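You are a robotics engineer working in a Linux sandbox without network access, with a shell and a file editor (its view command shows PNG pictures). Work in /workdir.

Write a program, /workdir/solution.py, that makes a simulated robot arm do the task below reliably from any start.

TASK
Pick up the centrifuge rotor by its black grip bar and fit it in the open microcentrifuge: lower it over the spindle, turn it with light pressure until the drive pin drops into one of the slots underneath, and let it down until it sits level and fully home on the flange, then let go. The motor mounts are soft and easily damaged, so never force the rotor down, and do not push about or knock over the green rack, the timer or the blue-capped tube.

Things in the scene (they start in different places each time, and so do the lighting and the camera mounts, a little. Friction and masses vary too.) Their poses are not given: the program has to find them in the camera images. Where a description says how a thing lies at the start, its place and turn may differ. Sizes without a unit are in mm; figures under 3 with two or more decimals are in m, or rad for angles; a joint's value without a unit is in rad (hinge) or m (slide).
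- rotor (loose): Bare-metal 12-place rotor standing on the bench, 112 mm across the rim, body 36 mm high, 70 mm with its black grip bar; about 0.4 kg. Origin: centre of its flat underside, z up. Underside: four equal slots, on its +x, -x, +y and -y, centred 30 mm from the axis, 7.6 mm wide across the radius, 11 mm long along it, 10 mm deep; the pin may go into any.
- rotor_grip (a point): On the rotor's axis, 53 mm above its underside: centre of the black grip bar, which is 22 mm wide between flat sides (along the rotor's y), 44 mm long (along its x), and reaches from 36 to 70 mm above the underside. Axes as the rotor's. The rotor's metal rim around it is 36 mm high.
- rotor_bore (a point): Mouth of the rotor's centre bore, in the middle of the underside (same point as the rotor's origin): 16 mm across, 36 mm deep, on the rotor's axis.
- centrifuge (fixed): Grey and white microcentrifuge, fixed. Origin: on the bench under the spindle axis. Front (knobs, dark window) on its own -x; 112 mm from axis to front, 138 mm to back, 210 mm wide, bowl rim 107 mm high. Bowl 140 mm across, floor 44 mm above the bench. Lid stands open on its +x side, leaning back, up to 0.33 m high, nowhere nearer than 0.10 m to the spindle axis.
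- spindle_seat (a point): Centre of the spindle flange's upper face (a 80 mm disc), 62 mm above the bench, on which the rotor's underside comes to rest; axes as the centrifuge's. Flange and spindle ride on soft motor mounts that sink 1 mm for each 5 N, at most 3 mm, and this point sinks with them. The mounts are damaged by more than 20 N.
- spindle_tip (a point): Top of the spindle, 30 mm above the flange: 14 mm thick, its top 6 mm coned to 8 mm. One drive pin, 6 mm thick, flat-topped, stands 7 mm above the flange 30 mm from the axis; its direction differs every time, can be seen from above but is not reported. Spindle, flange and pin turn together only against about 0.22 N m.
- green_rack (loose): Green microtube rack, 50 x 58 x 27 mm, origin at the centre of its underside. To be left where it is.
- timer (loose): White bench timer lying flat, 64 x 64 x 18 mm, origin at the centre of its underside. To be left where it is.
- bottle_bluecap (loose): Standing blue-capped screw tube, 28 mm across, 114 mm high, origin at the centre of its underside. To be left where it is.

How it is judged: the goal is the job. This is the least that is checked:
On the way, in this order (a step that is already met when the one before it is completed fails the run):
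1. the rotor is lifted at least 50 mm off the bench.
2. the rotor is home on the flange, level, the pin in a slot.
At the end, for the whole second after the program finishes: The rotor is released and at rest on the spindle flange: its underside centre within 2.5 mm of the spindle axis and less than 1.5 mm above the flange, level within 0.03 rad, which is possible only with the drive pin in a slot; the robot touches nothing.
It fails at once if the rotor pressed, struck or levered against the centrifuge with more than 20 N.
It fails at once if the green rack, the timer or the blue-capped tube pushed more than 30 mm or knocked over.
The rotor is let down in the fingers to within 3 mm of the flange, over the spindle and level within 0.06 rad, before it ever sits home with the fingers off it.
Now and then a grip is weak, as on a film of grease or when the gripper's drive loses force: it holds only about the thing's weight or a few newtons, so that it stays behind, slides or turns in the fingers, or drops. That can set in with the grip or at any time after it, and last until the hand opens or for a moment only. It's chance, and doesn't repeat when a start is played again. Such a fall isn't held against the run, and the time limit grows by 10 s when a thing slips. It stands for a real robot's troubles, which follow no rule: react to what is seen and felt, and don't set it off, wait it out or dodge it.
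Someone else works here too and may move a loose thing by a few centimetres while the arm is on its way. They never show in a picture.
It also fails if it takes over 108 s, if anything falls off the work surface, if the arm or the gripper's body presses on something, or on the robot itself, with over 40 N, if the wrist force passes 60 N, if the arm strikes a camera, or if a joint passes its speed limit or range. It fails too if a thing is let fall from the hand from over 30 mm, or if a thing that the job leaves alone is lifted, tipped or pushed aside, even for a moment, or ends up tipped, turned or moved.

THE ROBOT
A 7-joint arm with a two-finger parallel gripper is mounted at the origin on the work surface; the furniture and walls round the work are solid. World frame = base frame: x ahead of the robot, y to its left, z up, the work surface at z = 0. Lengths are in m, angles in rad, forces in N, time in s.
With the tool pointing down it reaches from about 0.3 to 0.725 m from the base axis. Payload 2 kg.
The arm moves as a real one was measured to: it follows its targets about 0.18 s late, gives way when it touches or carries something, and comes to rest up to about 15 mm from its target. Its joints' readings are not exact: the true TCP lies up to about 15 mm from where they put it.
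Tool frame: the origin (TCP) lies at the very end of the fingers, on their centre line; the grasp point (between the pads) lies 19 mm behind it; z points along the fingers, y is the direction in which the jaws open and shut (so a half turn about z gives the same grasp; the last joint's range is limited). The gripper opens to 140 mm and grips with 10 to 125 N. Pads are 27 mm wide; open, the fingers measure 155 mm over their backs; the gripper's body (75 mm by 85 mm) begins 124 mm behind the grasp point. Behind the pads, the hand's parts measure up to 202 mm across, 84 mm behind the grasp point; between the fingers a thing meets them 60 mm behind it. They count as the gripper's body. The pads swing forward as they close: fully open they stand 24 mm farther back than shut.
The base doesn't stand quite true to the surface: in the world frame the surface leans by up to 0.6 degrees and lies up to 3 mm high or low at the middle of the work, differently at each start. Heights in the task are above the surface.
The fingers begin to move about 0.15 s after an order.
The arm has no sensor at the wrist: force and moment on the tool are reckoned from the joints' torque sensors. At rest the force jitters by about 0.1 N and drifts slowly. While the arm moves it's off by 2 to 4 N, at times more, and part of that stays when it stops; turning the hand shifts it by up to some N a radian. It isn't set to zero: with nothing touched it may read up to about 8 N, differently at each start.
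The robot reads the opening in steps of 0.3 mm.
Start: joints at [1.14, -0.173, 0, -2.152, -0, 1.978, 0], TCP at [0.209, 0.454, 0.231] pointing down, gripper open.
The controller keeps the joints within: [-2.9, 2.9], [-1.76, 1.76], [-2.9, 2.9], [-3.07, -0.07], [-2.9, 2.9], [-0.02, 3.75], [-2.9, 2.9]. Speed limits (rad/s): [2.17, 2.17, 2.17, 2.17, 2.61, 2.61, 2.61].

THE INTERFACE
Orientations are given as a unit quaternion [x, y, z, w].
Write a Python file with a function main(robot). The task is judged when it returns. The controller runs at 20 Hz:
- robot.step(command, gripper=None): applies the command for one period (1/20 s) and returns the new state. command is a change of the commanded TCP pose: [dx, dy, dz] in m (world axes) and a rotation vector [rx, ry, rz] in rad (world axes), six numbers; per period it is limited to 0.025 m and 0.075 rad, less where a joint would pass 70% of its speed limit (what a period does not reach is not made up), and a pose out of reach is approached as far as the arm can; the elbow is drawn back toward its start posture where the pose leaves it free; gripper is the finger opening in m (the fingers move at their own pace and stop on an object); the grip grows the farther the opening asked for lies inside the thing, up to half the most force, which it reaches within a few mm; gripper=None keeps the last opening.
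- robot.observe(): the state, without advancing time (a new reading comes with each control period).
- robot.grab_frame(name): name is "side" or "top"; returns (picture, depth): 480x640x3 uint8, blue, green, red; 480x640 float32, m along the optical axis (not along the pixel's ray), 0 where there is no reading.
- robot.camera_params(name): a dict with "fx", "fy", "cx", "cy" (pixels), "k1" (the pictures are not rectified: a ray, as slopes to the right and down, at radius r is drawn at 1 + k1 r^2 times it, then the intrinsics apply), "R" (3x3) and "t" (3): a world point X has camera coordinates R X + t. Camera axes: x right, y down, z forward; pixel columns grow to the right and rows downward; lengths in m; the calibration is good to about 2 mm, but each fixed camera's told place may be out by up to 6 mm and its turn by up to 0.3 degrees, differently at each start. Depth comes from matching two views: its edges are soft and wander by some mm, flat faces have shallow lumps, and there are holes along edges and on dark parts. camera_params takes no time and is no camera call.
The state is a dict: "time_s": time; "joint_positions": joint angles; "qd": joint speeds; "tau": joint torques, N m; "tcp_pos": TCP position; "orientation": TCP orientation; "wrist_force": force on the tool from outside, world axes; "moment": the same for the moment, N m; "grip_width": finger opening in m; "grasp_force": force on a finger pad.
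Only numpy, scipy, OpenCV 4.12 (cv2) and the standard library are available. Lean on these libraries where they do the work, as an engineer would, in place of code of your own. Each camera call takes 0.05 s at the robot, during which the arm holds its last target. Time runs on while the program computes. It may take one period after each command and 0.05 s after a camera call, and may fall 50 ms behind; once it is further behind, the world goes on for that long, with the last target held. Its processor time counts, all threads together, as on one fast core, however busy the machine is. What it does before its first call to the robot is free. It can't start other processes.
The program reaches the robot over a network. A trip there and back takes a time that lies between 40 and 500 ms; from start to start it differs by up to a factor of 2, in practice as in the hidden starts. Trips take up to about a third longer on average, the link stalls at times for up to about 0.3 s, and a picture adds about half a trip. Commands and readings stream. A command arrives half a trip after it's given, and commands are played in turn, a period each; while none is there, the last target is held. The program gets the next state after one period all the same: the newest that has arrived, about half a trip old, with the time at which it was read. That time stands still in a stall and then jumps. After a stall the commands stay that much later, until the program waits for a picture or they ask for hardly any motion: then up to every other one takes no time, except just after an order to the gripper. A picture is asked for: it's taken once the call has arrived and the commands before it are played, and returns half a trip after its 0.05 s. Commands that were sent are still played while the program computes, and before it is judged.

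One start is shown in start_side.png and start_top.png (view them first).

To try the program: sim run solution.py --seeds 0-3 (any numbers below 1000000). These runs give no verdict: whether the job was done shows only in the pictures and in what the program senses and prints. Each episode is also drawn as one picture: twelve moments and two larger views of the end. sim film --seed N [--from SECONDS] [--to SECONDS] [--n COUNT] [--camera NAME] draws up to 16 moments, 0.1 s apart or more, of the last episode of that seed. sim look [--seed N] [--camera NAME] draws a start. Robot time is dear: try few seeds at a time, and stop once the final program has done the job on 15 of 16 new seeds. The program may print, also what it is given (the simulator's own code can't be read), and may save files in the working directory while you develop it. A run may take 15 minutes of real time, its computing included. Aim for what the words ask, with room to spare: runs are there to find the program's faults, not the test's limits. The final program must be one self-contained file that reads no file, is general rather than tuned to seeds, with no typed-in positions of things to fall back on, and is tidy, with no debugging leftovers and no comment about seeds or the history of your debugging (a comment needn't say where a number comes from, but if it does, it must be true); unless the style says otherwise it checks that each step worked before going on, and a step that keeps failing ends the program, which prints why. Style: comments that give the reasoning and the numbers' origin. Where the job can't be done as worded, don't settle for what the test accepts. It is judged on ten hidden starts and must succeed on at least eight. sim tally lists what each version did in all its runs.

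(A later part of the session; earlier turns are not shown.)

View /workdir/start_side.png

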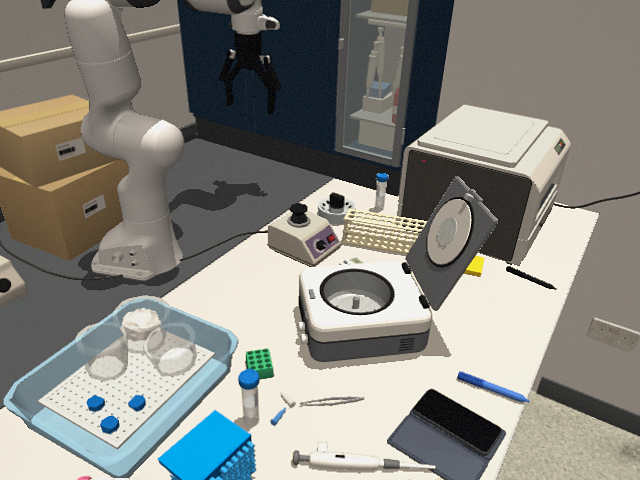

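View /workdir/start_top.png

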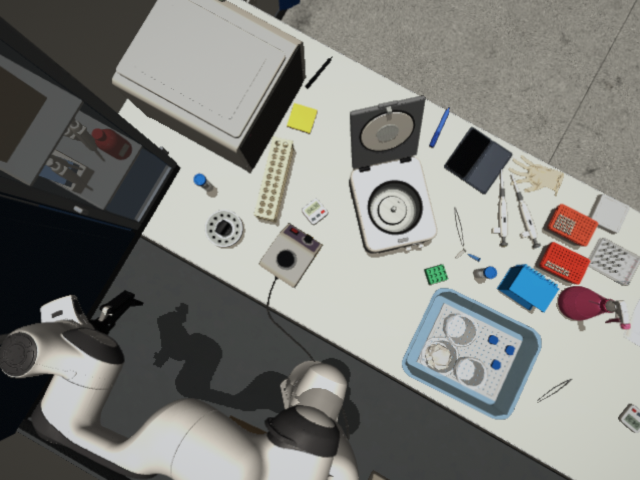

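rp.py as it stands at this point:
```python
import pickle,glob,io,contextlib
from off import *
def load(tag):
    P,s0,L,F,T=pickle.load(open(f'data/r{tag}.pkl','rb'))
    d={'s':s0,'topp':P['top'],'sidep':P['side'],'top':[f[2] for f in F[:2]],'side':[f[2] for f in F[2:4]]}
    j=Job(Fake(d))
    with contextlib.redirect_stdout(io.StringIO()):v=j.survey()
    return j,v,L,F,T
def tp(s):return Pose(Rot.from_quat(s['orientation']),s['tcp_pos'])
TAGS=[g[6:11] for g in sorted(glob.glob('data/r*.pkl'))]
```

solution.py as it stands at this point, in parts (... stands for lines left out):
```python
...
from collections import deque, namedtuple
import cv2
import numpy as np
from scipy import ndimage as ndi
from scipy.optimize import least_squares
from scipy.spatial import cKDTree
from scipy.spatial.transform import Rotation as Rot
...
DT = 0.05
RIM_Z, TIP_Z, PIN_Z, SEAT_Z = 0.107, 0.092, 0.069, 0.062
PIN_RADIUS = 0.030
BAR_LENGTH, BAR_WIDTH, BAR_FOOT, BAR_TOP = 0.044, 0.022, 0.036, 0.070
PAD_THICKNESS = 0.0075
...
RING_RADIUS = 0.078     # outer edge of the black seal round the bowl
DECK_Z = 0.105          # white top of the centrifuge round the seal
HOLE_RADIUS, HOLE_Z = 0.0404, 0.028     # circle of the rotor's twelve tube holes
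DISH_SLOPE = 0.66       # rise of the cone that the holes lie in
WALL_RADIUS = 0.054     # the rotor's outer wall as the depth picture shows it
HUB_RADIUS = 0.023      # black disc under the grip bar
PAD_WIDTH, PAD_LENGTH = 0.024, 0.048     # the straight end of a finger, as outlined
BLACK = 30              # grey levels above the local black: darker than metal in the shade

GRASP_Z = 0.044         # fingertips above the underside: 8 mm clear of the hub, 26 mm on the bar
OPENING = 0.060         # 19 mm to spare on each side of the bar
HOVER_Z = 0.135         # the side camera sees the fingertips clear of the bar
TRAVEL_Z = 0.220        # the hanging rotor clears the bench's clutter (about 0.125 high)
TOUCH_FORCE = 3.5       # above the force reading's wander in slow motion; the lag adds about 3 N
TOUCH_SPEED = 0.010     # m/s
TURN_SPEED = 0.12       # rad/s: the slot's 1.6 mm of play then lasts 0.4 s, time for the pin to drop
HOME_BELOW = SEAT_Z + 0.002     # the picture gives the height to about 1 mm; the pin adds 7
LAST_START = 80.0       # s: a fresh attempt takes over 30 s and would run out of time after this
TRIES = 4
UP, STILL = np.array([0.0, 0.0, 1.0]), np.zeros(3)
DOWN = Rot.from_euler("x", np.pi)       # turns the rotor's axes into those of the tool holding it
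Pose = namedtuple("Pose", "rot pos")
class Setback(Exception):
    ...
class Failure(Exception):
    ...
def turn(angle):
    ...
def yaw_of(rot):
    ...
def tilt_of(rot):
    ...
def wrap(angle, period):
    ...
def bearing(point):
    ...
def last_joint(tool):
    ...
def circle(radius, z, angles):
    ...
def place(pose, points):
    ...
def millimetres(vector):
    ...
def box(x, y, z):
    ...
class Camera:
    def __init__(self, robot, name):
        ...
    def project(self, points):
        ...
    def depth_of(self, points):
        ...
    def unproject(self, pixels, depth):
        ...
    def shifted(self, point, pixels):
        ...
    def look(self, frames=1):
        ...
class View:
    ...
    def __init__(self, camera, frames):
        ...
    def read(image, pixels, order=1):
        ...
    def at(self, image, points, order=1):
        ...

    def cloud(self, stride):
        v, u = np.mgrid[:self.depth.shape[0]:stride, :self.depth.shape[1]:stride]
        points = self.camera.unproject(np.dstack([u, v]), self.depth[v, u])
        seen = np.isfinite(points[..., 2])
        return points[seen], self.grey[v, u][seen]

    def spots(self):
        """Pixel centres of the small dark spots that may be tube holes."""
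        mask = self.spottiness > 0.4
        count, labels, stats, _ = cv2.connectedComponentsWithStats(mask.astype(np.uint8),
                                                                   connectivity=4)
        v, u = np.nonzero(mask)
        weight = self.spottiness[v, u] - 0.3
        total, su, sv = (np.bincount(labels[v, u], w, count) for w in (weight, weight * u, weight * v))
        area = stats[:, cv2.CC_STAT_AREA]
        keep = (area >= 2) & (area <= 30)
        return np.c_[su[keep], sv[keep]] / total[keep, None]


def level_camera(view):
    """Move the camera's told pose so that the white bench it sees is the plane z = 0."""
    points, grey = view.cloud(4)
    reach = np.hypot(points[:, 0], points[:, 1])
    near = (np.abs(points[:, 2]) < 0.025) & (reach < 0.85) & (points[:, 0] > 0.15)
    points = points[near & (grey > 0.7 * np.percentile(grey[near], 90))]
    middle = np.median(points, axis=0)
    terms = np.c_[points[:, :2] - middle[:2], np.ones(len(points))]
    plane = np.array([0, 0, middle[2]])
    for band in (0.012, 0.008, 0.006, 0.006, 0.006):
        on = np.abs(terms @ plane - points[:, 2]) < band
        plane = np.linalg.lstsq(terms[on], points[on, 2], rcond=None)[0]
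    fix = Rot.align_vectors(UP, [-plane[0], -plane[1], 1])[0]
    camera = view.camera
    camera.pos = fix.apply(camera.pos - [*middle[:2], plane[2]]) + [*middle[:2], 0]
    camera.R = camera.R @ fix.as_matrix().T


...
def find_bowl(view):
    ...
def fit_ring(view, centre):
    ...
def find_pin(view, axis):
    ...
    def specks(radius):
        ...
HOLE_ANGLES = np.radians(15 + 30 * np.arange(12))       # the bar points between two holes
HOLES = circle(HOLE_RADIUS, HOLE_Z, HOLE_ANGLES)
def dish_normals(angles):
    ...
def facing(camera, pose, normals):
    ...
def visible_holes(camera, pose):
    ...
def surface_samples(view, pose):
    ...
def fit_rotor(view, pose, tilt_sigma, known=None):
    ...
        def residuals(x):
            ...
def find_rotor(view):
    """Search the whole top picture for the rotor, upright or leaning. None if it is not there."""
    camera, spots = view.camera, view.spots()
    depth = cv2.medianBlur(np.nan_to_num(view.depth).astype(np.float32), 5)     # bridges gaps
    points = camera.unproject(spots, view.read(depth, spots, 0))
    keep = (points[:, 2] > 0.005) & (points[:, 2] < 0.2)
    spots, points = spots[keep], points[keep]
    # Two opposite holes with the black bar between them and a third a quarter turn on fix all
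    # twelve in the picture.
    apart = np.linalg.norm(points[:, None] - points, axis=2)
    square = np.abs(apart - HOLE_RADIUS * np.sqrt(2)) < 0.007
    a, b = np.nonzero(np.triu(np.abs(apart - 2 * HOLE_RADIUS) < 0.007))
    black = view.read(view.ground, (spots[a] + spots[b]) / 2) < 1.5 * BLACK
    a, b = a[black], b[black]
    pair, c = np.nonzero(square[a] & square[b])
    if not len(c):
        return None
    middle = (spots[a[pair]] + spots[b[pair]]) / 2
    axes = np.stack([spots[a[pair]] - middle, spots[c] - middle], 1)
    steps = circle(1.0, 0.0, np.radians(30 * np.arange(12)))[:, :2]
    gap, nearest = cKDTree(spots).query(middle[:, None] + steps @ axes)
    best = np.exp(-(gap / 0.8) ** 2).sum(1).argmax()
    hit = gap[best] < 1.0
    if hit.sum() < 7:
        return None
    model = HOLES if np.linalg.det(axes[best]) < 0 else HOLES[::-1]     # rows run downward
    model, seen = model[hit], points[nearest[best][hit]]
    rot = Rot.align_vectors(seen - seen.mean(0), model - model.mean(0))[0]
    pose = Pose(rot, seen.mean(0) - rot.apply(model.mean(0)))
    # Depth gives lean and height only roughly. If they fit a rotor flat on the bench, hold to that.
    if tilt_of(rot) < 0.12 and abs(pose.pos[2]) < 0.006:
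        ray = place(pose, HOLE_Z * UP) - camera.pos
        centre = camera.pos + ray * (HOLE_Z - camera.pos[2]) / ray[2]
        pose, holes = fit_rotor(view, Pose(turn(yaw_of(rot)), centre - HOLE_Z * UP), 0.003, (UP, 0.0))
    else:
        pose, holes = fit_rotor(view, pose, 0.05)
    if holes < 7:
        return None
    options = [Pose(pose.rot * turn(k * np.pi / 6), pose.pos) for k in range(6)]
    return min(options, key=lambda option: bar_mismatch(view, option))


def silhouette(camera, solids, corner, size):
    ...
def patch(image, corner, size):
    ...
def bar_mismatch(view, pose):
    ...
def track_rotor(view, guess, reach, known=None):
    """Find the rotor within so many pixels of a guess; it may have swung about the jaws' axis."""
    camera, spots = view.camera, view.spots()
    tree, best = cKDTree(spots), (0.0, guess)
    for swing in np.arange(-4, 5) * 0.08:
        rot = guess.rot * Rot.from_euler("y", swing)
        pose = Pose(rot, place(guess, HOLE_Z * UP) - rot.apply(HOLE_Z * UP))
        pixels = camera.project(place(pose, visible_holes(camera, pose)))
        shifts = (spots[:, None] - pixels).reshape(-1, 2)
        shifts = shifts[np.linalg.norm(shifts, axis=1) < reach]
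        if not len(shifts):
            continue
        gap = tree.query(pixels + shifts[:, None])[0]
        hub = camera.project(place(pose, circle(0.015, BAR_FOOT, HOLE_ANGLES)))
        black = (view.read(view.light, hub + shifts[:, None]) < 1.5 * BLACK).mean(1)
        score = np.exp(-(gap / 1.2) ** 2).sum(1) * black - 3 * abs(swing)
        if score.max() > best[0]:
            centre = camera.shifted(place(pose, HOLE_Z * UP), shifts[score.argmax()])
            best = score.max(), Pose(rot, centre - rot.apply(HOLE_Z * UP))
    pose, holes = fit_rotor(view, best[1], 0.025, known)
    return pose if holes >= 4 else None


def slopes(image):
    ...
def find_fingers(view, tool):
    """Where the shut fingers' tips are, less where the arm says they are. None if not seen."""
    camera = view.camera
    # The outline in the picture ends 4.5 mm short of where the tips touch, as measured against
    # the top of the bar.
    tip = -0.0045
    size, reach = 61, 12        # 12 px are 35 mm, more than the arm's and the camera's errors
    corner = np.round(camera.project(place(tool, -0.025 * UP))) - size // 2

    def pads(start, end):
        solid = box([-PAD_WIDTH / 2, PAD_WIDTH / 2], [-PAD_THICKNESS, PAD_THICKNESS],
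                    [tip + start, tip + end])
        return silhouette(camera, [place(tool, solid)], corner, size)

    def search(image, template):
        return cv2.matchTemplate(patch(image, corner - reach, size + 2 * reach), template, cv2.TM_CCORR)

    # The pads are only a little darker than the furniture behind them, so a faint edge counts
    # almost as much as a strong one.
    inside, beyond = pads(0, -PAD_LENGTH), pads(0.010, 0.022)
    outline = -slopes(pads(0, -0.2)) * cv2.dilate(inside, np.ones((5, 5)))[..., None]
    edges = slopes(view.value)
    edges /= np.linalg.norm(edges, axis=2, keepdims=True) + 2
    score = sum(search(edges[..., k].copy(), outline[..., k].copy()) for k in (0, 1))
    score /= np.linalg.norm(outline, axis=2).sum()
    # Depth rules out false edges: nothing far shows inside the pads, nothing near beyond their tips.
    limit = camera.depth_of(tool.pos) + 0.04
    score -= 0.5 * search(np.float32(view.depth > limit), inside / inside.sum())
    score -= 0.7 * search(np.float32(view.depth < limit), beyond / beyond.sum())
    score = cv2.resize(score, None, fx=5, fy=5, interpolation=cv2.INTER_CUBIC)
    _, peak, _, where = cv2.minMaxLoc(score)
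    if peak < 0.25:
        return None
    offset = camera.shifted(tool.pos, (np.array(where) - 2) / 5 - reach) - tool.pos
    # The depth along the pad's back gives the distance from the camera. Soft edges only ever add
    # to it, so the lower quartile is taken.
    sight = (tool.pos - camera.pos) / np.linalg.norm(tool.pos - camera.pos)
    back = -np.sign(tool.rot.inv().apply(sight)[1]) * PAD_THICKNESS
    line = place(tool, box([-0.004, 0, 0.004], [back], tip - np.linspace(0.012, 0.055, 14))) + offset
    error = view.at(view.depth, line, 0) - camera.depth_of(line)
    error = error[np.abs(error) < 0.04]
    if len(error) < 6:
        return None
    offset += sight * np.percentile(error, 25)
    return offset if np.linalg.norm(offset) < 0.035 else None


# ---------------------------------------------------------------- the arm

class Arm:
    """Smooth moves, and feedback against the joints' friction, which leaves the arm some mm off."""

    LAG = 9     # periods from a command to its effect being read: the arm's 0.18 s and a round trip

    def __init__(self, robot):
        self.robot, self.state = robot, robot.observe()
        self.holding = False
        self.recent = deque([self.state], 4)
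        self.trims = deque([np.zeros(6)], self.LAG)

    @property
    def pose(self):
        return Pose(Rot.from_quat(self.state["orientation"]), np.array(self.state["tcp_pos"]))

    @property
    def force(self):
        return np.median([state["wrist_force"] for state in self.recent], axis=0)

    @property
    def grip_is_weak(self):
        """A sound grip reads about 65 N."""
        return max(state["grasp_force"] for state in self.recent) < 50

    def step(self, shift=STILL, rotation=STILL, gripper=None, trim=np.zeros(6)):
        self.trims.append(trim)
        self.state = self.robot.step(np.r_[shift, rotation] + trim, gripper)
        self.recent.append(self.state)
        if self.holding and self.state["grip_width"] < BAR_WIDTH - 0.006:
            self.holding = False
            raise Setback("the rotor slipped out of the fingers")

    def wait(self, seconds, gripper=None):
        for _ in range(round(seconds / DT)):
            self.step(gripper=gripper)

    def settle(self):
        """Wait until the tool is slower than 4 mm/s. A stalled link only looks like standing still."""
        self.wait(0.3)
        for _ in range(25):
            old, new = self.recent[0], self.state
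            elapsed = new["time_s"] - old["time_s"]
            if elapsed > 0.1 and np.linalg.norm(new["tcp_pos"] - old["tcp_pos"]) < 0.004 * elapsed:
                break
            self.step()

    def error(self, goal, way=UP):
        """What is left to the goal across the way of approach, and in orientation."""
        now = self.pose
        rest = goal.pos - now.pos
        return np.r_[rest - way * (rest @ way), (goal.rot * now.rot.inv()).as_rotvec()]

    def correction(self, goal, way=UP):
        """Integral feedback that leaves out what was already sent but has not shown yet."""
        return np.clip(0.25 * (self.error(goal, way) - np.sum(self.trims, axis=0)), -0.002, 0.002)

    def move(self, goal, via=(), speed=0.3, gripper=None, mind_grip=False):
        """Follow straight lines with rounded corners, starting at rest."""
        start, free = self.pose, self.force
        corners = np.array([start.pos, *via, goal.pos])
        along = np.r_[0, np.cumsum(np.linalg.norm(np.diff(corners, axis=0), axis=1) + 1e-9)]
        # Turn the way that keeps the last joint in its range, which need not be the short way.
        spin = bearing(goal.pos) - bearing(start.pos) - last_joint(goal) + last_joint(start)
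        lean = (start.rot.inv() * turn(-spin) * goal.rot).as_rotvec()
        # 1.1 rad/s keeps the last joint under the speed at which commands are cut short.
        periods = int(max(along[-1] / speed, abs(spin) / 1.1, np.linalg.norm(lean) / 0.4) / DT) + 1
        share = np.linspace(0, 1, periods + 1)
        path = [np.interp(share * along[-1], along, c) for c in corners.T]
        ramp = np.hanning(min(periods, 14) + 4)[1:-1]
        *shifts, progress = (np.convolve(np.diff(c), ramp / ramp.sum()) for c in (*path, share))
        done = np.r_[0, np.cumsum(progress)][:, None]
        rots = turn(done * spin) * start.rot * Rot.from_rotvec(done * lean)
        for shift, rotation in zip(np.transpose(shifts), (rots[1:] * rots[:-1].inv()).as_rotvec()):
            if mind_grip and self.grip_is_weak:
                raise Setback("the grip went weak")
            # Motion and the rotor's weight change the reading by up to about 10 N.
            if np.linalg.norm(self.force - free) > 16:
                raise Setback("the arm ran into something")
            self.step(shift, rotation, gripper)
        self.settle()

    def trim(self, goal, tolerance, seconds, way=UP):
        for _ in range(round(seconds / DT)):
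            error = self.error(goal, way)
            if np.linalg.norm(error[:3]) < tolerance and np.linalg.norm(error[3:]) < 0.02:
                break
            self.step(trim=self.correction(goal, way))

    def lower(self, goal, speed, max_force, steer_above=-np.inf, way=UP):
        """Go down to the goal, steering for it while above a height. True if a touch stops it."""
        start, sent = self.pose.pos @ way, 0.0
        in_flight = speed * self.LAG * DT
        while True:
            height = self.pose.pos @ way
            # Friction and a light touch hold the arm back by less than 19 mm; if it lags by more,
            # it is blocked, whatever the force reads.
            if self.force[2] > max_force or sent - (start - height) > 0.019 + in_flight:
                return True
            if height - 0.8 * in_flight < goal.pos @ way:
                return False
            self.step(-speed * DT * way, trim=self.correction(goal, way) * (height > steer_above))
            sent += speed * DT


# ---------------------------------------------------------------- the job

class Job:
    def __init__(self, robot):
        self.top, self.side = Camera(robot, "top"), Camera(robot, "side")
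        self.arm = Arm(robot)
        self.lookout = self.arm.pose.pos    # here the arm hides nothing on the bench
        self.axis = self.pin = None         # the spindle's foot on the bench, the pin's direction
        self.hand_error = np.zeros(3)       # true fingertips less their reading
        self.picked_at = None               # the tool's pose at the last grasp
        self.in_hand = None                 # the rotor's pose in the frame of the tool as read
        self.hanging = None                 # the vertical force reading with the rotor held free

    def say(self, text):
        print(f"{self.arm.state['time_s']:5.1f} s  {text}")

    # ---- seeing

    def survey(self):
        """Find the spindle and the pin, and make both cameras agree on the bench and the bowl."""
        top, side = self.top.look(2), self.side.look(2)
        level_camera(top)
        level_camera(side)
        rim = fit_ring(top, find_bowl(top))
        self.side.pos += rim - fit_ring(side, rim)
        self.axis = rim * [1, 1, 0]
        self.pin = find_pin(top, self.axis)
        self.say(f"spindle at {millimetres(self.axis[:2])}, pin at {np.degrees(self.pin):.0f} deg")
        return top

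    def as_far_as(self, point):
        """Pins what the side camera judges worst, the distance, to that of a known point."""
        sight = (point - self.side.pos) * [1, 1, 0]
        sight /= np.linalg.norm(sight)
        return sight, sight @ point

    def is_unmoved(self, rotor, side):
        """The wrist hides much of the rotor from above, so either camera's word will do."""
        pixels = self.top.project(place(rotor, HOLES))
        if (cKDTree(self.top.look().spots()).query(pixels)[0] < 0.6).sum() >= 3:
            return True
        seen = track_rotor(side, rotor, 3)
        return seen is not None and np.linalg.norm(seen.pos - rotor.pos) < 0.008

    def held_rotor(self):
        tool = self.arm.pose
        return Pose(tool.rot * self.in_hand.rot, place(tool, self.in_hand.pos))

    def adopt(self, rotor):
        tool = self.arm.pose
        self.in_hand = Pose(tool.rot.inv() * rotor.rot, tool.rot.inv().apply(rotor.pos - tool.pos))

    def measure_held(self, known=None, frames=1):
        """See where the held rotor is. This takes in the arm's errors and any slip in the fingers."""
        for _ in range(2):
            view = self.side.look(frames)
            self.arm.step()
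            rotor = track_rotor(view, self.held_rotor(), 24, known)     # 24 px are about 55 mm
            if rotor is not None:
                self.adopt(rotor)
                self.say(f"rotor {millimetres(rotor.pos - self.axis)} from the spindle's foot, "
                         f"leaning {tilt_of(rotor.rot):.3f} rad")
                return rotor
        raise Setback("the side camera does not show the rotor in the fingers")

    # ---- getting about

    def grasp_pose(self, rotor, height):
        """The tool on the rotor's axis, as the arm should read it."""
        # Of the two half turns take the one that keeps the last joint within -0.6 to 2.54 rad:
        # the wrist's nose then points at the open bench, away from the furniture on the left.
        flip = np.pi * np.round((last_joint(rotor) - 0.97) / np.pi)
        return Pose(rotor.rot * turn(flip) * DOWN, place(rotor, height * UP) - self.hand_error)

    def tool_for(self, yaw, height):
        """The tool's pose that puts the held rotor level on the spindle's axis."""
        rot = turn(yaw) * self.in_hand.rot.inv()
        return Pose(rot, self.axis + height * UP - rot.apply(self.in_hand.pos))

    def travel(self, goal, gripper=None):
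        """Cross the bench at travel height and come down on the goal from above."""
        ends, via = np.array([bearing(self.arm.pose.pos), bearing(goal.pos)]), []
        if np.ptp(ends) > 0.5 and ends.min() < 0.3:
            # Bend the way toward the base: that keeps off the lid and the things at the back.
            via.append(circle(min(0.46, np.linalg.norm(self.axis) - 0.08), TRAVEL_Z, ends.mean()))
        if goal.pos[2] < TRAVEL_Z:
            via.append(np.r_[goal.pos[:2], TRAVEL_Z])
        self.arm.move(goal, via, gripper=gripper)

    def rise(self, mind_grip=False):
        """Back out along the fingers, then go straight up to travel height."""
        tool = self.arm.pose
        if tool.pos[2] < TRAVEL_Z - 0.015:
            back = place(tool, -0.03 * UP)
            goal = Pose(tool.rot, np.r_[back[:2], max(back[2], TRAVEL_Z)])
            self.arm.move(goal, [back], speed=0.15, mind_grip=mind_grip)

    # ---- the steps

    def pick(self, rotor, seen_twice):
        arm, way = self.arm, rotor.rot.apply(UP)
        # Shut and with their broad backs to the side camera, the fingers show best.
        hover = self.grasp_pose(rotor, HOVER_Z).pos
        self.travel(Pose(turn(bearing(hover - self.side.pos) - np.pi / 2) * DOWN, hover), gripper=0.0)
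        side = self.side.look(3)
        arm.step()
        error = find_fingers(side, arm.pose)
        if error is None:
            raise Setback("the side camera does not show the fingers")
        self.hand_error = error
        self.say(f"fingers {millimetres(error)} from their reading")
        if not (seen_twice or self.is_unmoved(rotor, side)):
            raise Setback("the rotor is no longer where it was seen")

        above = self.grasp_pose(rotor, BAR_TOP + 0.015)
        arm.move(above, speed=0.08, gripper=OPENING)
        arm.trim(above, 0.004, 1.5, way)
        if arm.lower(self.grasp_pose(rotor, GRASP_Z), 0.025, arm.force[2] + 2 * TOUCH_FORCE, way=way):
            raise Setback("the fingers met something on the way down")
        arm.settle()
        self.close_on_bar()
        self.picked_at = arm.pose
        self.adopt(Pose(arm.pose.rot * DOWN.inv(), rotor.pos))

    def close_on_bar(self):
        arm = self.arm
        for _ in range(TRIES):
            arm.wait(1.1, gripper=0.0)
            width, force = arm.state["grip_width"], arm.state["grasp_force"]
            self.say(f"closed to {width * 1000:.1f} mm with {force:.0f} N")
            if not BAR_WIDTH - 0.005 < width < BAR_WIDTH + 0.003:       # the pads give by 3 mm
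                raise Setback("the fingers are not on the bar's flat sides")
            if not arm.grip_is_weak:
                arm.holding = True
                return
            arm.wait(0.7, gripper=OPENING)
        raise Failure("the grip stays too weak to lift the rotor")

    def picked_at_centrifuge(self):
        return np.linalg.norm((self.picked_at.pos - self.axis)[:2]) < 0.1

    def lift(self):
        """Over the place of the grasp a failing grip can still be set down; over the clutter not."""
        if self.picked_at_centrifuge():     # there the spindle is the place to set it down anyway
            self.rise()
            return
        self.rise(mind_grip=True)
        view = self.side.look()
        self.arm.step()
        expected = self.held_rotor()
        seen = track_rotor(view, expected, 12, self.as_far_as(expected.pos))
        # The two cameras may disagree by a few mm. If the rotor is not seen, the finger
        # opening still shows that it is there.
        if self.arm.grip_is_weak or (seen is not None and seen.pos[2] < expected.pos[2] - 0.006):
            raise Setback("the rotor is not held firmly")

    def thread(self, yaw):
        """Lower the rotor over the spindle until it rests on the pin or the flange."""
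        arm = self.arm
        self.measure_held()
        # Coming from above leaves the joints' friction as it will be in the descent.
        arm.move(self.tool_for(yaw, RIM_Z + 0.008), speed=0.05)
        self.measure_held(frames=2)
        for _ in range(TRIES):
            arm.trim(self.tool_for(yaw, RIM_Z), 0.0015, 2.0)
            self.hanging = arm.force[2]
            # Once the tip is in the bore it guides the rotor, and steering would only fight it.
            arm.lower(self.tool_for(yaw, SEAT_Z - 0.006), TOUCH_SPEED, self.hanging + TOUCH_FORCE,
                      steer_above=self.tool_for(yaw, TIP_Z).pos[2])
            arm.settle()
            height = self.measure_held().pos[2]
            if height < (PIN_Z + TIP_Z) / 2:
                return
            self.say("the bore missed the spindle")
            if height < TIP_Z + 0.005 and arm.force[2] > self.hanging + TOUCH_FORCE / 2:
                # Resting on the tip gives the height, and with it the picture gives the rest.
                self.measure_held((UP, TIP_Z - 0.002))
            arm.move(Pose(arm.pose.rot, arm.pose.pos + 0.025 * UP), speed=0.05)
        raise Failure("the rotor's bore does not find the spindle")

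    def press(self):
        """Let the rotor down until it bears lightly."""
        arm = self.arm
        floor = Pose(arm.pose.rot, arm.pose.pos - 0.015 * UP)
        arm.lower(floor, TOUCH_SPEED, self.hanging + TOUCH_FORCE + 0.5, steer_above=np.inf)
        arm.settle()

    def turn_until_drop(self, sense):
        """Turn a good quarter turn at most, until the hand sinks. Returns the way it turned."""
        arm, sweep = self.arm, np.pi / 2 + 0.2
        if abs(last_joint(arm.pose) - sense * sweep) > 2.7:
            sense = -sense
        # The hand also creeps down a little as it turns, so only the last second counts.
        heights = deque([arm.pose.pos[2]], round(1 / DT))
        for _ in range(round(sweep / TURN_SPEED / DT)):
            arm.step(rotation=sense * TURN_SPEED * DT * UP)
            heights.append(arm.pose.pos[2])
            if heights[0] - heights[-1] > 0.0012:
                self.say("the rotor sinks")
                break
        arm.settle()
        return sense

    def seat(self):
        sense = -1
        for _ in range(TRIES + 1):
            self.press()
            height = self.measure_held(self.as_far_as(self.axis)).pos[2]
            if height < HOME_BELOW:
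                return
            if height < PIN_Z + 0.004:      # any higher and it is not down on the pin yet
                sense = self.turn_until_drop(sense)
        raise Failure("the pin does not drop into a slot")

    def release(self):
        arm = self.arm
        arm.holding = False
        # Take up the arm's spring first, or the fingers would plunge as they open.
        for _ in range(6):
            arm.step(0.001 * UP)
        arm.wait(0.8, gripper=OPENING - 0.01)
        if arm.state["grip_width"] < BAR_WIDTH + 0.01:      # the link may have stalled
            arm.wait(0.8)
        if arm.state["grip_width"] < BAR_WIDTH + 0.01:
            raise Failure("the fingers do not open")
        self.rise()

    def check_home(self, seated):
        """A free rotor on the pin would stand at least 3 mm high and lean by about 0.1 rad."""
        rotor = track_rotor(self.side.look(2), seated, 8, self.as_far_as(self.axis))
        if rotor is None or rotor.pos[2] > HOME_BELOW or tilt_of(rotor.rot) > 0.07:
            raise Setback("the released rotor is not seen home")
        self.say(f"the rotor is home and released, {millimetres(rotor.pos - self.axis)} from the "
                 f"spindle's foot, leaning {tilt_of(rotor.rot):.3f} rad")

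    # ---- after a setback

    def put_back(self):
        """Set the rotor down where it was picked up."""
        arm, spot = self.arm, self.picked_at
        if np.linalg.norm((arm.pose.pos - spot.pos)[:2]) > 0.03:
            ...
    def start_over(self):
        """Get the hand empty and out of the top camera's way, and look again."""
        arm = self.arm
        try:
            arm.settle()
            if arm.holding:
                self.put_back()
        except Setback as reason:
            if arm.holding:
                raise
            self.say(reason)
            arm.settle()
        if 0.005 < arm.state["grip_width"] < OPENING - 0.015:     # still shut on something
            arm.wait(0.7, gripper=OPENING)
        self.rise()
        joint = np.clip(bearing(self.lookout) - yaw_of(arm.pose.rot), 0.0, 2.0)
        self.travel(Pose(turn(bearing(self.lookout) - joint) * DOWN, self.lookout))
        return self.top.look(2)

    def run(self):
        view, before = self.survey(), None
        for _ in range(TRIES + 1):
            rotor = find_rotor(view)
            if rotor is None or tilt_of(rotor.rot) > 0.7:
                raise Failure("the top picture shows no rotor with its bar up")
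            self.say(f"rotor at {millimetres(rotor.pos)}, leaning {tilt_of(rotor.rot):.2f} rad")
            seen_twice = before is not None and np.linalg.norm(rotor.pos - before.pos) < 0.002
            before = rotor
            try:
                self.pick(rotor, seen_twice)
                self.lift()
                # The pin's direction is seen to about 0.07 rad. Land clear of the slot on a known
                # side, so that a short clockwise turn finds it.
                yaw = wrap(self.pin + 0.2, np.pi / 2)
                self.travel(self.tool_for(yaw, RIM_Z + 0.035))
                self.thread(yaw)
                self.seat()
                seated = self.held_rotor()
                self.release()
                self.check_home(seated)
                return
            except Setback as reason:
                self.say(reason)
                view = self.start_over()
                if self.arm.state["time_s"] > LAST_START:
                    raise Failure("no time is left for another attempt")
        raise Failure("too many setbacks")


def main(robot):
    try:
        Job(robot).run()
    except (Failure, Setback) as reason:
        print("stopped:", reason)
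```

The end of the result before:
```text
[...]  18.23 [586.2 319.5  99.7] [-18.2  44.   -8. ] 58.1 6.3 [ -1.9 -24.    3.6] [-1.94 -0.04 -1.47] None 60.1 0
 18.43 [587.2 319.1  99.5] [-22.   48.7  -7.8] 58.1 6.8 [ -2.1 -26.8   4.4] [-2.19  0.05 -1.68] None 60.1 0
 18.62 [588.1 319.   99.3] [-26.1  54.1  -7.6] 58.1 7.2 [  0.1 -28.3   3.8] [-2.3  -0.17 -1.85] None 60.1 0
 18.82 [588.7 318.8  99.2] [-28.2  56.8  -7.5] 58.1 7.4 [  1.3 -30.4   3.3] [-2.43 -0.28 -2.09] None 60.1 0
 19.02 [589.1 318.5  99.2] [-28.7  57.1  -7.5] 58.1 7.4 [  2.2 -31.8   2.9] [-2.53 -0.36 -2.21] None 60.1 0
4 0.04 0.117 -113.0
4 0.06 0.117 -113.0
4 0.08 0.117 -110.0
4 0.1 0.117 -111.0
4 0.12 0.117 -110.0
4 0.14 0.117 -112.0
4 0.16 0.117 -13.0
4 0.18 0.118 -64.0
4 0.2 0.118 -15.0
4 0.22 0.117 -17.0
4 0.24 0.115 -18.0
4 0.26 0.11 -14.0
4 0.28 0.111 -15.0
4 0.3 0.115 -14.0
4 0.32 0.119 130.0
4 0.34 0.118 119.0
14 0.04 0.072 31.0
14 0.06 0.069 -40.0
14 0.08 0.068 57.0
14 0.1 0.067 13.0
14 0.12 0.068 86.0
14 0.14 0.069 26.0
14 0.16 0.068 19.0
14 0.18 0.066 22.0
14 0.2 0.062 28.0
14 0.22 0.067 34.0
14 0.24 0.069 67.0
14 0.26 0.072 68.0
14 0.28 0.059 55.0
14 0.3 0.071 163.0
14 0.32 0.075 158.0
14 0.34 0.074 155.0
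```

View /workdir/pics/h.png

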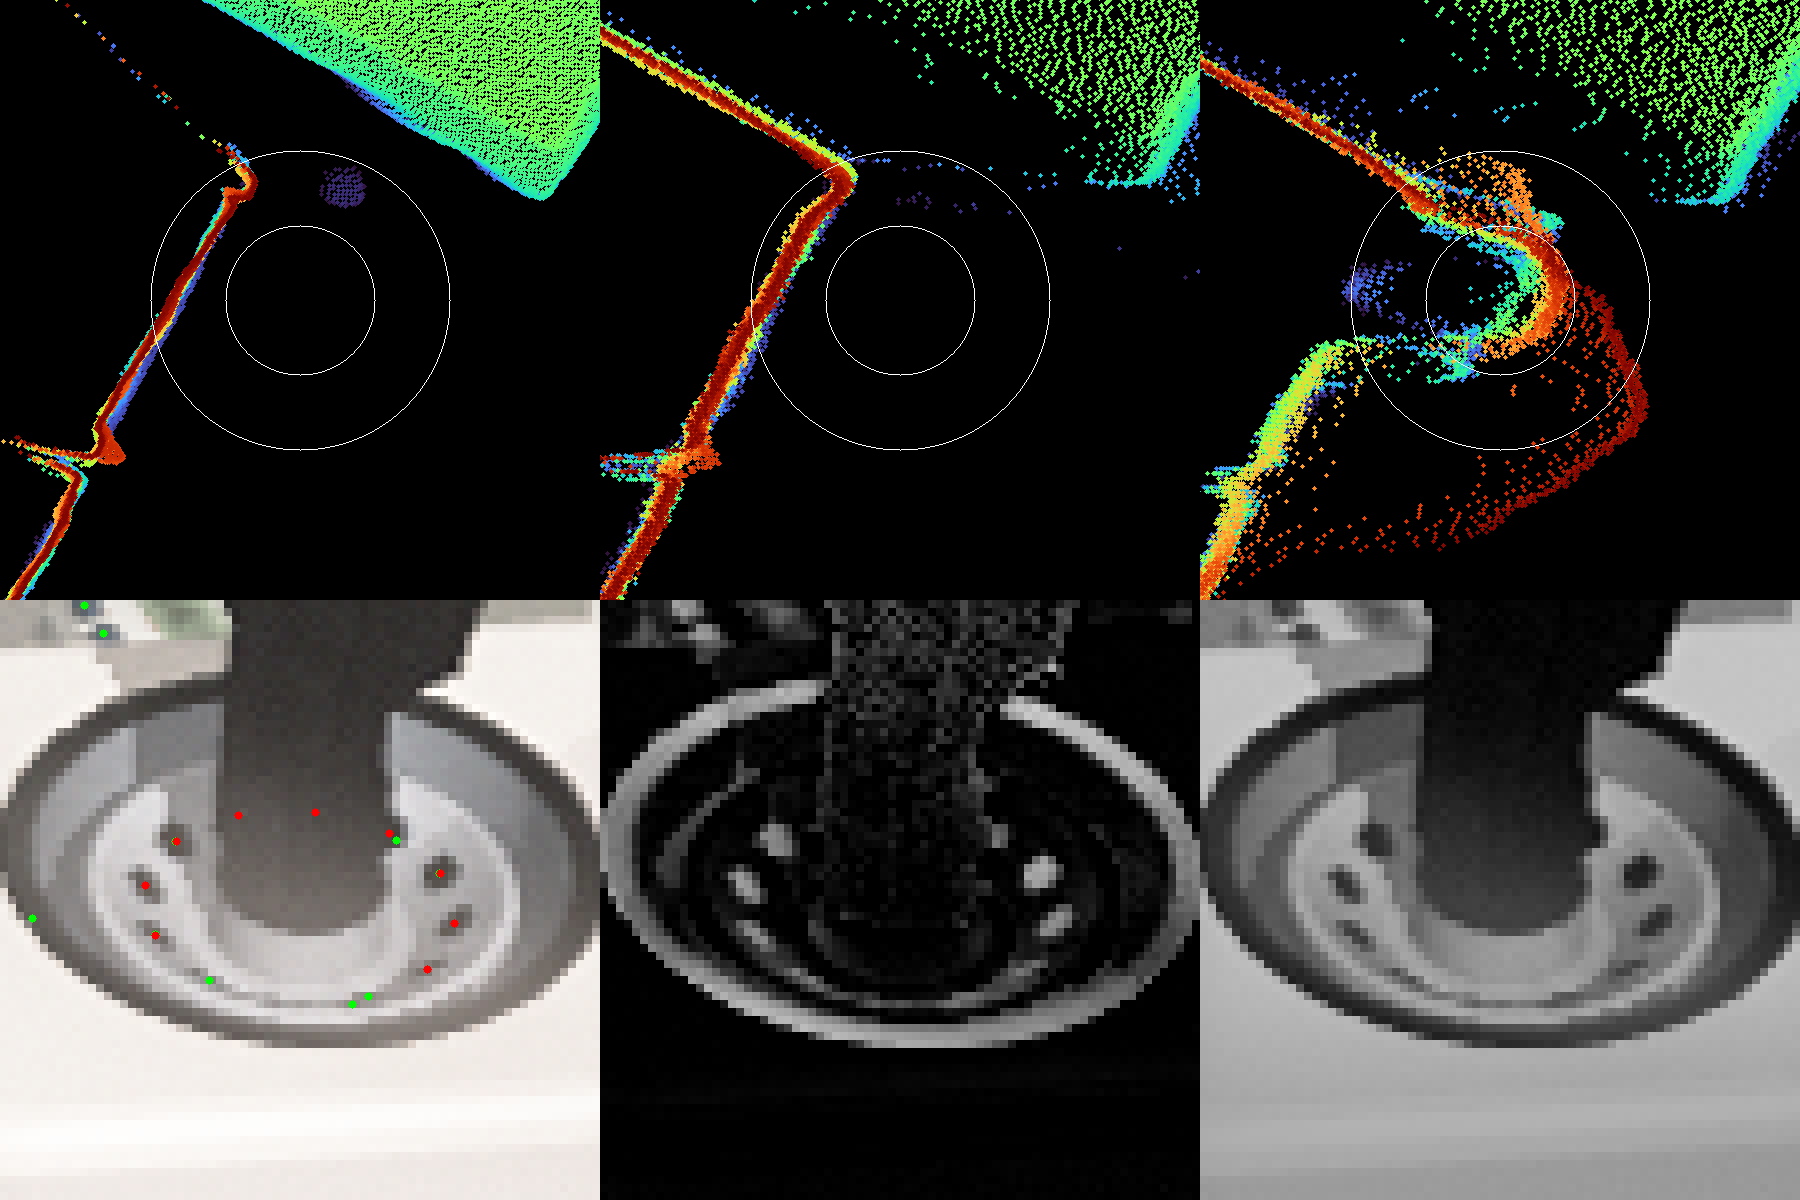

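```bash
cd /workdir; cp solution.py v1_solution.bak; python3 - <<'E'
s=open('solution.py').read()
def rep(a,b):
    global s
    assert a in s,a
    s=s.replace(a,b,1)
def between(a,b,new):
    global s
    i=s.index(a);k=s.index(b,i);s=s[:i]+new+s[k:]
between("    def spots(self):","def level_camera",'''    def spots(self):
        """Pixel centres of the small dark spots that may be tube holes."""
        # The high threshold keeps neighbours apart; the low one adds spots that glare has paled.
        dark, pale = self.spots_above(0.4), self.spots_above(0.25)
        return np.vstack([dark, pale[cKDTree(dark).query(pale)[0] > 3]])

    def spots_above(self, threshold):
        mask = self.spottiness > threshold
        count, labels, stats, _ = cv2.connectedComponentsWithStats(mask.astype(np.uint8),
                                                                   connectivity=4)
        v, u = np.nonzero(mask)
        weight = self.spottiness[v, u] - 0.75 * threshold
        total, su, sv = (np.bincount(labels[v, u], w, count) for w in (weight, weight * u, weight * v))
        area = stats[:, cv2.CC_STAT_AREA]
        keep = (area >= 1 / threshold - 0.5) & (area <= 30)
        return np.c_[su[keep], sv[keep]] / total[keep, None]


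''')
rep("(area >= 1 / threshold - 0.5)","(area >= min_area)");rep("def spots_above(self, threshold):","def spots_above(self, threshold, min_area):")
rep("self.spots_above(0.4), self.spots_above(0.25)","self.spots_above(0.4, 2), self.spots_above(0.25, 4)")
rep('''    black = view.read(view.ground, (spots[a] + spots[b]) / 2) < 1.5 * BLACK
''','''    metal = view.read(view.ground, spots)
    black = view.read(view.ground, (spots[a] + spots[b]) / 2) < 0.6 * np.maximum(metal[a], metal[b])
''')
rep('''        black = (view.read(view.light, hub + shifts[:, None]) < 1.5 * BLACK).mean(1)
''','''        metal = np.percentile(view.read(view.ground, pixels + shifts[:, None]), 70, axis=1)
        black = (view.read(view.light, hub + shifts[:, None]) < 0.6 * metal[:, None]).mean(1)
''')
rep("OPENING = 0.060         # 19 mm to spare on each side of the bar","OPENING = 0.050         # 14 mm to spare beside the bar, and the hand no wider than the rotor")
rep("arm.wait(0.8, gripper=OPENING - 0.01)","arm.wait(0.8, gripper=OPENING)")
rep('''arm.state["grip_width"] < OPENING - 0.015:''','''arm.state["grip_width"] < OPENING - 0.005:''')
# guards
rep('''        for _ in range(round(seconds / DT)):
            error = self.error(goal, way)
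''','''        free = self.force
        for _ in range(round(seconds / DT)):
            if np.linalg.norm(self.force - free) > 2 * TOUCH_FORCE:     # blocked: do not wind up
                break
            error = self.error(goal, way)
''')
rep("        start, sent = self.pose.pos @ way, 0.0\n","        start, sent, free = self.pose.pos @ way, 0.0, self.force\n")
rep('''                return True
            if height - 0.8''','''                return True
            if np.linalg.norm((self.force - free)[:2]) > 2 * TOUCH_FORCE:
                return True
            if height - 0.8''')
# clearance
rep("class Arm:",'''# The hand and wrist as balls (x, y, z, radius) in the tool's frame, from the side camera's depth.
# The wrist has a nose that sticks out by almost 0.1 m, between the tool's x and y.
HAND = np.array([[0.0, 0.0, -z, 0.045] for z in (0.16, 0.22)]
                + [[0.0, 0.0, -z, 0.05] for z in (0.28, 0.34, 0.40)]
                + [[r * 0.7, r * 0.7, -0.275, radius] for r, radius in ((0.035, 0.042), (0.065, 0.035))])


class Arm:''')
rep("        self.hand_error = np.zeros(3) ","        self.furniture = None               # what stands high enough to be in the wrist's way\n        self.hand_error = np.zeros(3) ")
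rep('''        self.say(f"spindle at''','''        points = np.vstack([top.cloud(2)[0], side.cloud(2)[0]])
        own = np.abs(bearing(points.T) - bearing(self.lookout)) < 0.25      # the arm itself
        self.furniture = cKDTree(points[(points[:, 2] > 0.14) & (points[:, 2] < 0.6) & ~own])
        self.say(f"spindle at''')
between("    def grasp_pose(self","    def tool_for",'''    def clearance(self, tool):
        """Room round the hand. The fifth nearest point counts, as depth has stray ones."""
        return (self.furniture.query(place(tool, HAND[:, :3]), [5])[0][:, 0] - HAND[:, 3]).min()

    def choose_grip(self, rotor):
        """The rotor's axes, turned by a half turn or not, and the tool's turn relative to them.

        The jaws may also lean along the bar's flat sides, which moves the wrist without spoiling
        the grip. Room counts up to 25 mm; beyond that an upright hand and a short turn are better.
        """
        options = []
        for flip in (0.0, np.pi):
            axes = Pose(rotor.rot * turn(flip), rotor.pos)
            joint = last_joint(axes)
            if -0.7 < joint < 2.7:      # further the other way the nose would sweep along the cabinet
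                for lean in (0.0, -0.08, 0.08, -0.16, 0.16):
                    grip = Rot.from_euler("y", lean) * DOWN
                    room = self.clearance(Pose(axes.rot * grip, place(axes, GRASP_Z * UP)))
                    merit = min(room, 0.025) - 0.08 * abs(lean) - 0.001 * abs(joint - 0.6)
                    options.append((merit, room, axes, grip))
        _, room, axes, grip = max(options, key=lambda option: option[0])
        if room < -0.01:
            raise Failure("there is no room for the hand above the rotor")
        return axes, grip

    def hover_point(self, rotor):
        """Above the rotor, but 0.1 m off the furniture while the arm's error is not yet known."""
        point = place(rotor, HOVER_Z * UP)
        gap, nearest = self.furniture.query(point + 0.3 * UP, 20)
        away = (point - self.furniture.data[nearest].mean(0)) * [1, 1, 0]
        return point + away / np.linalg.norm(away) * np.clip(0.1 - gap.mean(), 0, 0.04)

''')
rep('''        arm, way = self.arm, rotor.rot.apply(UP)
''','''        arm, way = self.arm, rotor.rot.apply(UP)
        rotor, grip = self.choose_grip(rotor)
''')
rep("hover = self.grasp_pose(rotor, HOVER_Z).pos","hover = self.hover_point(rotor) - self.hand_error")
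rep('''        above = self.grasp_pose(rotor, BAR_TOP + 0.015)
''','''        above, grasp = (Pose(rotor.rot * grip, place(rotor, height * UP) - error)
                        for height in (BAR_TOP + 0.015, GRASP_Z))
''')
rep("arm.lower(self.grasp_pose(rotor, GRASP_Z), 0.025","arm.lower(grasp, 0.025")
rep("self.adopt(Pose(arm.pose.rot * DOWN.inv(), rotor.pos))","self.adopt(Pose(arm.pose.rot * grip.inv(), rotor.pos))")
# fallback
rep('''    def measure_held(self, known=None, frames=1):
        """See where the held rotor is. This takes in the arm's errors and any slip in the fingers."""
''','''    def measure_held(self, known=None, frames=1, needed=False):
        """See where the held rotor is. This takes in the arm's errors and any slip in the fingers.

        Once it has been seen over the bowl, the arm's reading carries on from there to about 2 mm.
        """
''')
rep('''        raise Setback("the side camera does not show the rotor in the fingers")
''','''        if needed:
            raise Setback("the side camera does not show the rotor in the fingers")
        self.say("the rotor is not clear in the picture: going by the arm's reading")
        return self.held_rotor()
''')
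rep('''        self.measure_held()
        # Coming''','''        self.measure_held(needed=True)
        # Coming''')
between("    def check_home(self","    # ---- after a setback",'''    def is_home(self, rotor):
        """A free rotor on the pin would stand at least 3 mm high and lean by about 0.1 rad."""
        if (rotor is None or np.linalg.norm((rotor.pos - self.axis)[:2]) > 0.004
                or rotor.pos[2] > HOME_BELOW or tilt_of(rotor.rot) > 0.05):
            return False
        self.say(f"the rotor is home and released, {millimetres(rotor.pos - self.axis)} from the "
                 f"spindle's foot, leaning {tilt_of(rotor.rot):.3f} rad")
        return True

''')
between("    def run(self):","def main(",'''    def run(self):
        rotor, seen_twice = find_rotor(self.survey()), False
        for _ in range(TRIES + 1):
            if rotor is None or tilt_of(rotor.rot) > 0.7:
                raise Failure("the top picture shows no rotor with its bar up")
            if self.arm.state["time_s"] > LAST_START:
                raise Failure("no time is left for another attempt")
            self.say(f"rotor at {millimetres(rotor.pos)}, leaning {tilt_of(rotor.rot):.2f} rad")
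            seated = None
            try:
                self.pick(rotor, seen_twice)
                self.lift()
                # The pin's direction is seen to about 0.07 rad. Land clear of the slot on a known
                # side, so that a short clockwise turn finds it.
                yaw = wrap(self.pin + 0.2, np.pi / 2)
                self.travel(self.tool_for(yaw, RIM_Z + 0.035))
                self.thread(yaw)
                self.seat()
                seated = self.held_rotor()
                self.release()
                if self.is_home(track_rotor(self.side.look(2), seated, 8, self.as_far_as(self.axis))):
                    return
                self.say("the side camera does not show the rotor home")
            except Setback as reason:
                self.say(reason)
            before, rotor = rotor, find_rotor(self.start_over())
            if seated is not None and self.is_home(rotor):
                return
            seen_twice = rotor is not None and np.linalg.norm(rotor.pos - before.pos) < 0.002
        raise Failure("too many setbacks")


''')
open('solution.py','w').write(s)
E
cat > v.py <<'E'
from rp import *
import time
n=0;bad=0
for f in glob.glob('old/r*.pkl')+glob.glob('data/r*.pkl'):
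    P,s0,L,F,T=pickle.load(open(f,'rb'));tag=f[-9:-4]
    d={'s':s0,'topp':P['top'],'sidep':P['side'],'top':[f[2] for f in F[:2]],'side':[f[2] for f in F[2:4]]}
    j=Job(Fake(d));t0=time.process_time()
    with contextlib.redirect_stdout(io.StringIO()):v=j.survey()
    r=find_rotor(v);a,g=j.choose_grip(r);tl=Pose(a.rot*g,place(a,GRASP_Z*UP))
    print(tag,r.pos*1e3,f'q7 {last_joint(a):.2f} lean {tilt_of(tl.rot*DOWN):.2f} room {j.clearance(tl)*1e3:.0f}',(j.hover_point(r)-r.pos)*1e3,round(time.process_time()-t0,2))
    for t in T:
        if t[2]<8 or t[2]==12 and tag not in('41206','43008','42491'):continue
        v=View(j.side,[F[t[0]-1][2]])
        ref=Pose(*t[4]) if t[4] is not None else Pose(*t[1])
        for k in range(2):
            g=Pose(ref.rot*Rot.from_rotvec(np.random.randn(3)*.025),ref.pos+np.random.uniform(-1,1,3)*[.025,.025,.015])
            q=track_rotor(v,g,24,*t[3]);n+=1
            if q is None or np.linalg.norm(q.pos-ref.pos)>.005 or t[4] is None:bad+=1;print('   ',t[3] and bool(t[3][0]),(ref.pos-j.axis)*1e3,q and (q.pos-j.axis)*1e3)
    if tag=='44914':
        print('collided pose room',j.clearance(Pose(turn(np.radians(42))*DOWN,np.array([.561,.341,.1]))))
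        for p in([.565,.338],[.551,.357],[.589,.327],[.6,.34],[.57,.27],[.45,.36]):
            o=[]
            for y in range(0,180,15):
                try:a,g=j.choose_grip(Pose(turn(np.radians(y)),np.r_[p,0]))
                except Failure:o.append('X');continue
                tl=Pose(a.rot*g,place(a,GRASP_Z*UP));o.append(f'{last_joint(a):.1f}/{tilt_of(tl.rot*DOWN):.2f}/{j.clearance(tl)*1e3:.0f}')
            print(p,*o)
print(n,bad)
E
python3 v.py
```

```text
41206 [547.49 259.07  -0.  ] q7 0.07 lean 0.00 room 47 [  0.01  -0.03 135.  ] 0.2
45087 [452.69 354.55   0.01] q7 2.42 lean 0.00 room 59 [ -0.    -0.01 135.  ] 0.19
43710 [520.88 307.29  -0.03] q7 -0.21 lean 0.00 room 65 [  0.01   0.   135.  ] 0.16
    False [-0.21 -7.49 73.39] [-0.09  0.84 66.82]
    False [-0.21 -7.49 73.39] [-0.31  1.65 66.31]
43934 [460.11 268.66  -0.01] q7 -0.54 lean 0.00 room 105 [ -0.03  -0.03 135.  ] 0.14
43439 [453.72 228.    -0.02] q7 1.57 lean 0.00 room 147 [  0.01  -0.03 135.  ] 0.15
44941 [419.49 313.32   0.01] q7 -0.10 lean 0.00 room 116 [ -0.02   0.01 135.  ] 0.15
44404 [555.76 247.27  -0.03] q7 1.20 lean 0.00 room 55 [ -0.03  -0.01 135.  ] 0.13
43534 [424.8  230.91   0.01] q7 0.62 lean 0.00 room 159 [  0.01  -0.03 135.  ] 0.16
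43008 [501.79 331.81   0.01] q7 0.21 lean 0.00 room 66 [ -0.01  -0.   135.  ] 0.15
44628 [517.58 339.03  -0.02] q7 -0.41 lean 0.08 room 39 [ -1.99  -3.77 135.  ] 0.14
42203 [443.07 288.67  -0.02] q7 1.20 lean 0.00 room 129 [ -0.01  -0.05 135.  ] 0.15
42364 [392.84 250.35  -0.01] q7 0.47 lean 0.00 room 172 [  0.    -0.02 135.  ] 0.16
42873 [411.97 268.9   -0.  ] q7 1.61 lean 0.00 room 158 [ -0.03  -0.03 135.  ] 0.15
42491 [463.77 347.74  -0.01] q7 0.24 lean 0.00 room 64 [ -0.02   0.01 135.  ] 0.16
43159 [465.14 263.28  -0.  ] q7 0.44 lean 0.00 room 122 [  0.01   0.   135.  ] 0.15
    False [ -6.39   9.86 151.16] None
43991 [553.21 277.65  -0.03] q7 -0.43 lean 0.00 room 60 [ -0.03  -0.02 135.  ] 0.14
    False [ 0.77  2.6  58.92] [ 0.3  -0.34 61.04]
    False [ 0.77  2.6  58.92] [ 0.29 -0.2  60.98]
    False [ 0.76  2.63 58.91] [ 0.34  0.74 60.57]
    False [ 0.76  2.63 58.91] [ 0.27  0.6  60.69]
44914 [551.09 356.7    0.01] q7 2.65 lean 0.08 room 30 [-18.81 -30.21 135.  ] 0.14
collided pose room 0.004828193252007888
[0.565, 0.338] 0.5/0.00/22 0.3/0.00/22 0.0/0.08/35 -0.2/0.08/22 2.6/0.00/22 2.4/0.00/22 2.1/0.00/22 1.8/0.00/22 1.6/0.00/22 1.3/0.00/22 1.1/0.00/22 0.8/0.00/22
[0.551, 0.357] 0.6/0.08/23 0.3/0.08/26 0.1/0.08/27 -0.2/0.16/36 2.7/0.08/30 2.4/0.08/30 2.1/0.08/29 1.9/0.08/27 1.6/0.08/24 1.4/0.00/13 1.1/0.00/13 0.8/0.00/13
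[0.589, 0.327] 0.5/0.08/30 0.2/0.08/34 -0.0/0.08/33 -0.3/0.08/26 2.6/0.08/36 2.3/0.08/35 2.1/0.08/34 1.8/0.08/31 1.6/0.08/26 1.3/0.00/17 1.0/0.00/17 0.8/0.08/25
[0.6, 0.34] 0.5/0.16/23 0.3/0.16/28 -0.0/0.16/32 -0.3/0.16/29 2.6/0.08/20 2.3/0.08/19 2.1/0.16/27 1.8/0.16/23 1.6/0.16/18 1.3/0.00/-0 1.0/0.00/-0 0.8/0.16/15
[0.57, 0.27] 0.4/0.00/41 0.2/0.00/41 -0.1/0.00/43 -0.3/0.00/47 -0.6/0.00/51 2.3/0.00/56 2.0/0.00/56 1.8/0.00/56 1.5/0.00/56 1.2/0.00/56 1.0/0.00/55 0.7/0.00/47
[0.45, 0.36] 0.7/0.00/50 0.4/0.00/50 0.2/0.00/50 -0.1/0.00/41 -0.4/0.00/28 2.5/0.00/50 2.2/0.00/50 2.0/0.00/50 1.7/0.00/50 1.5/0.00/50 1.2/0.00/50 0.9/0.00/50
190 7
```

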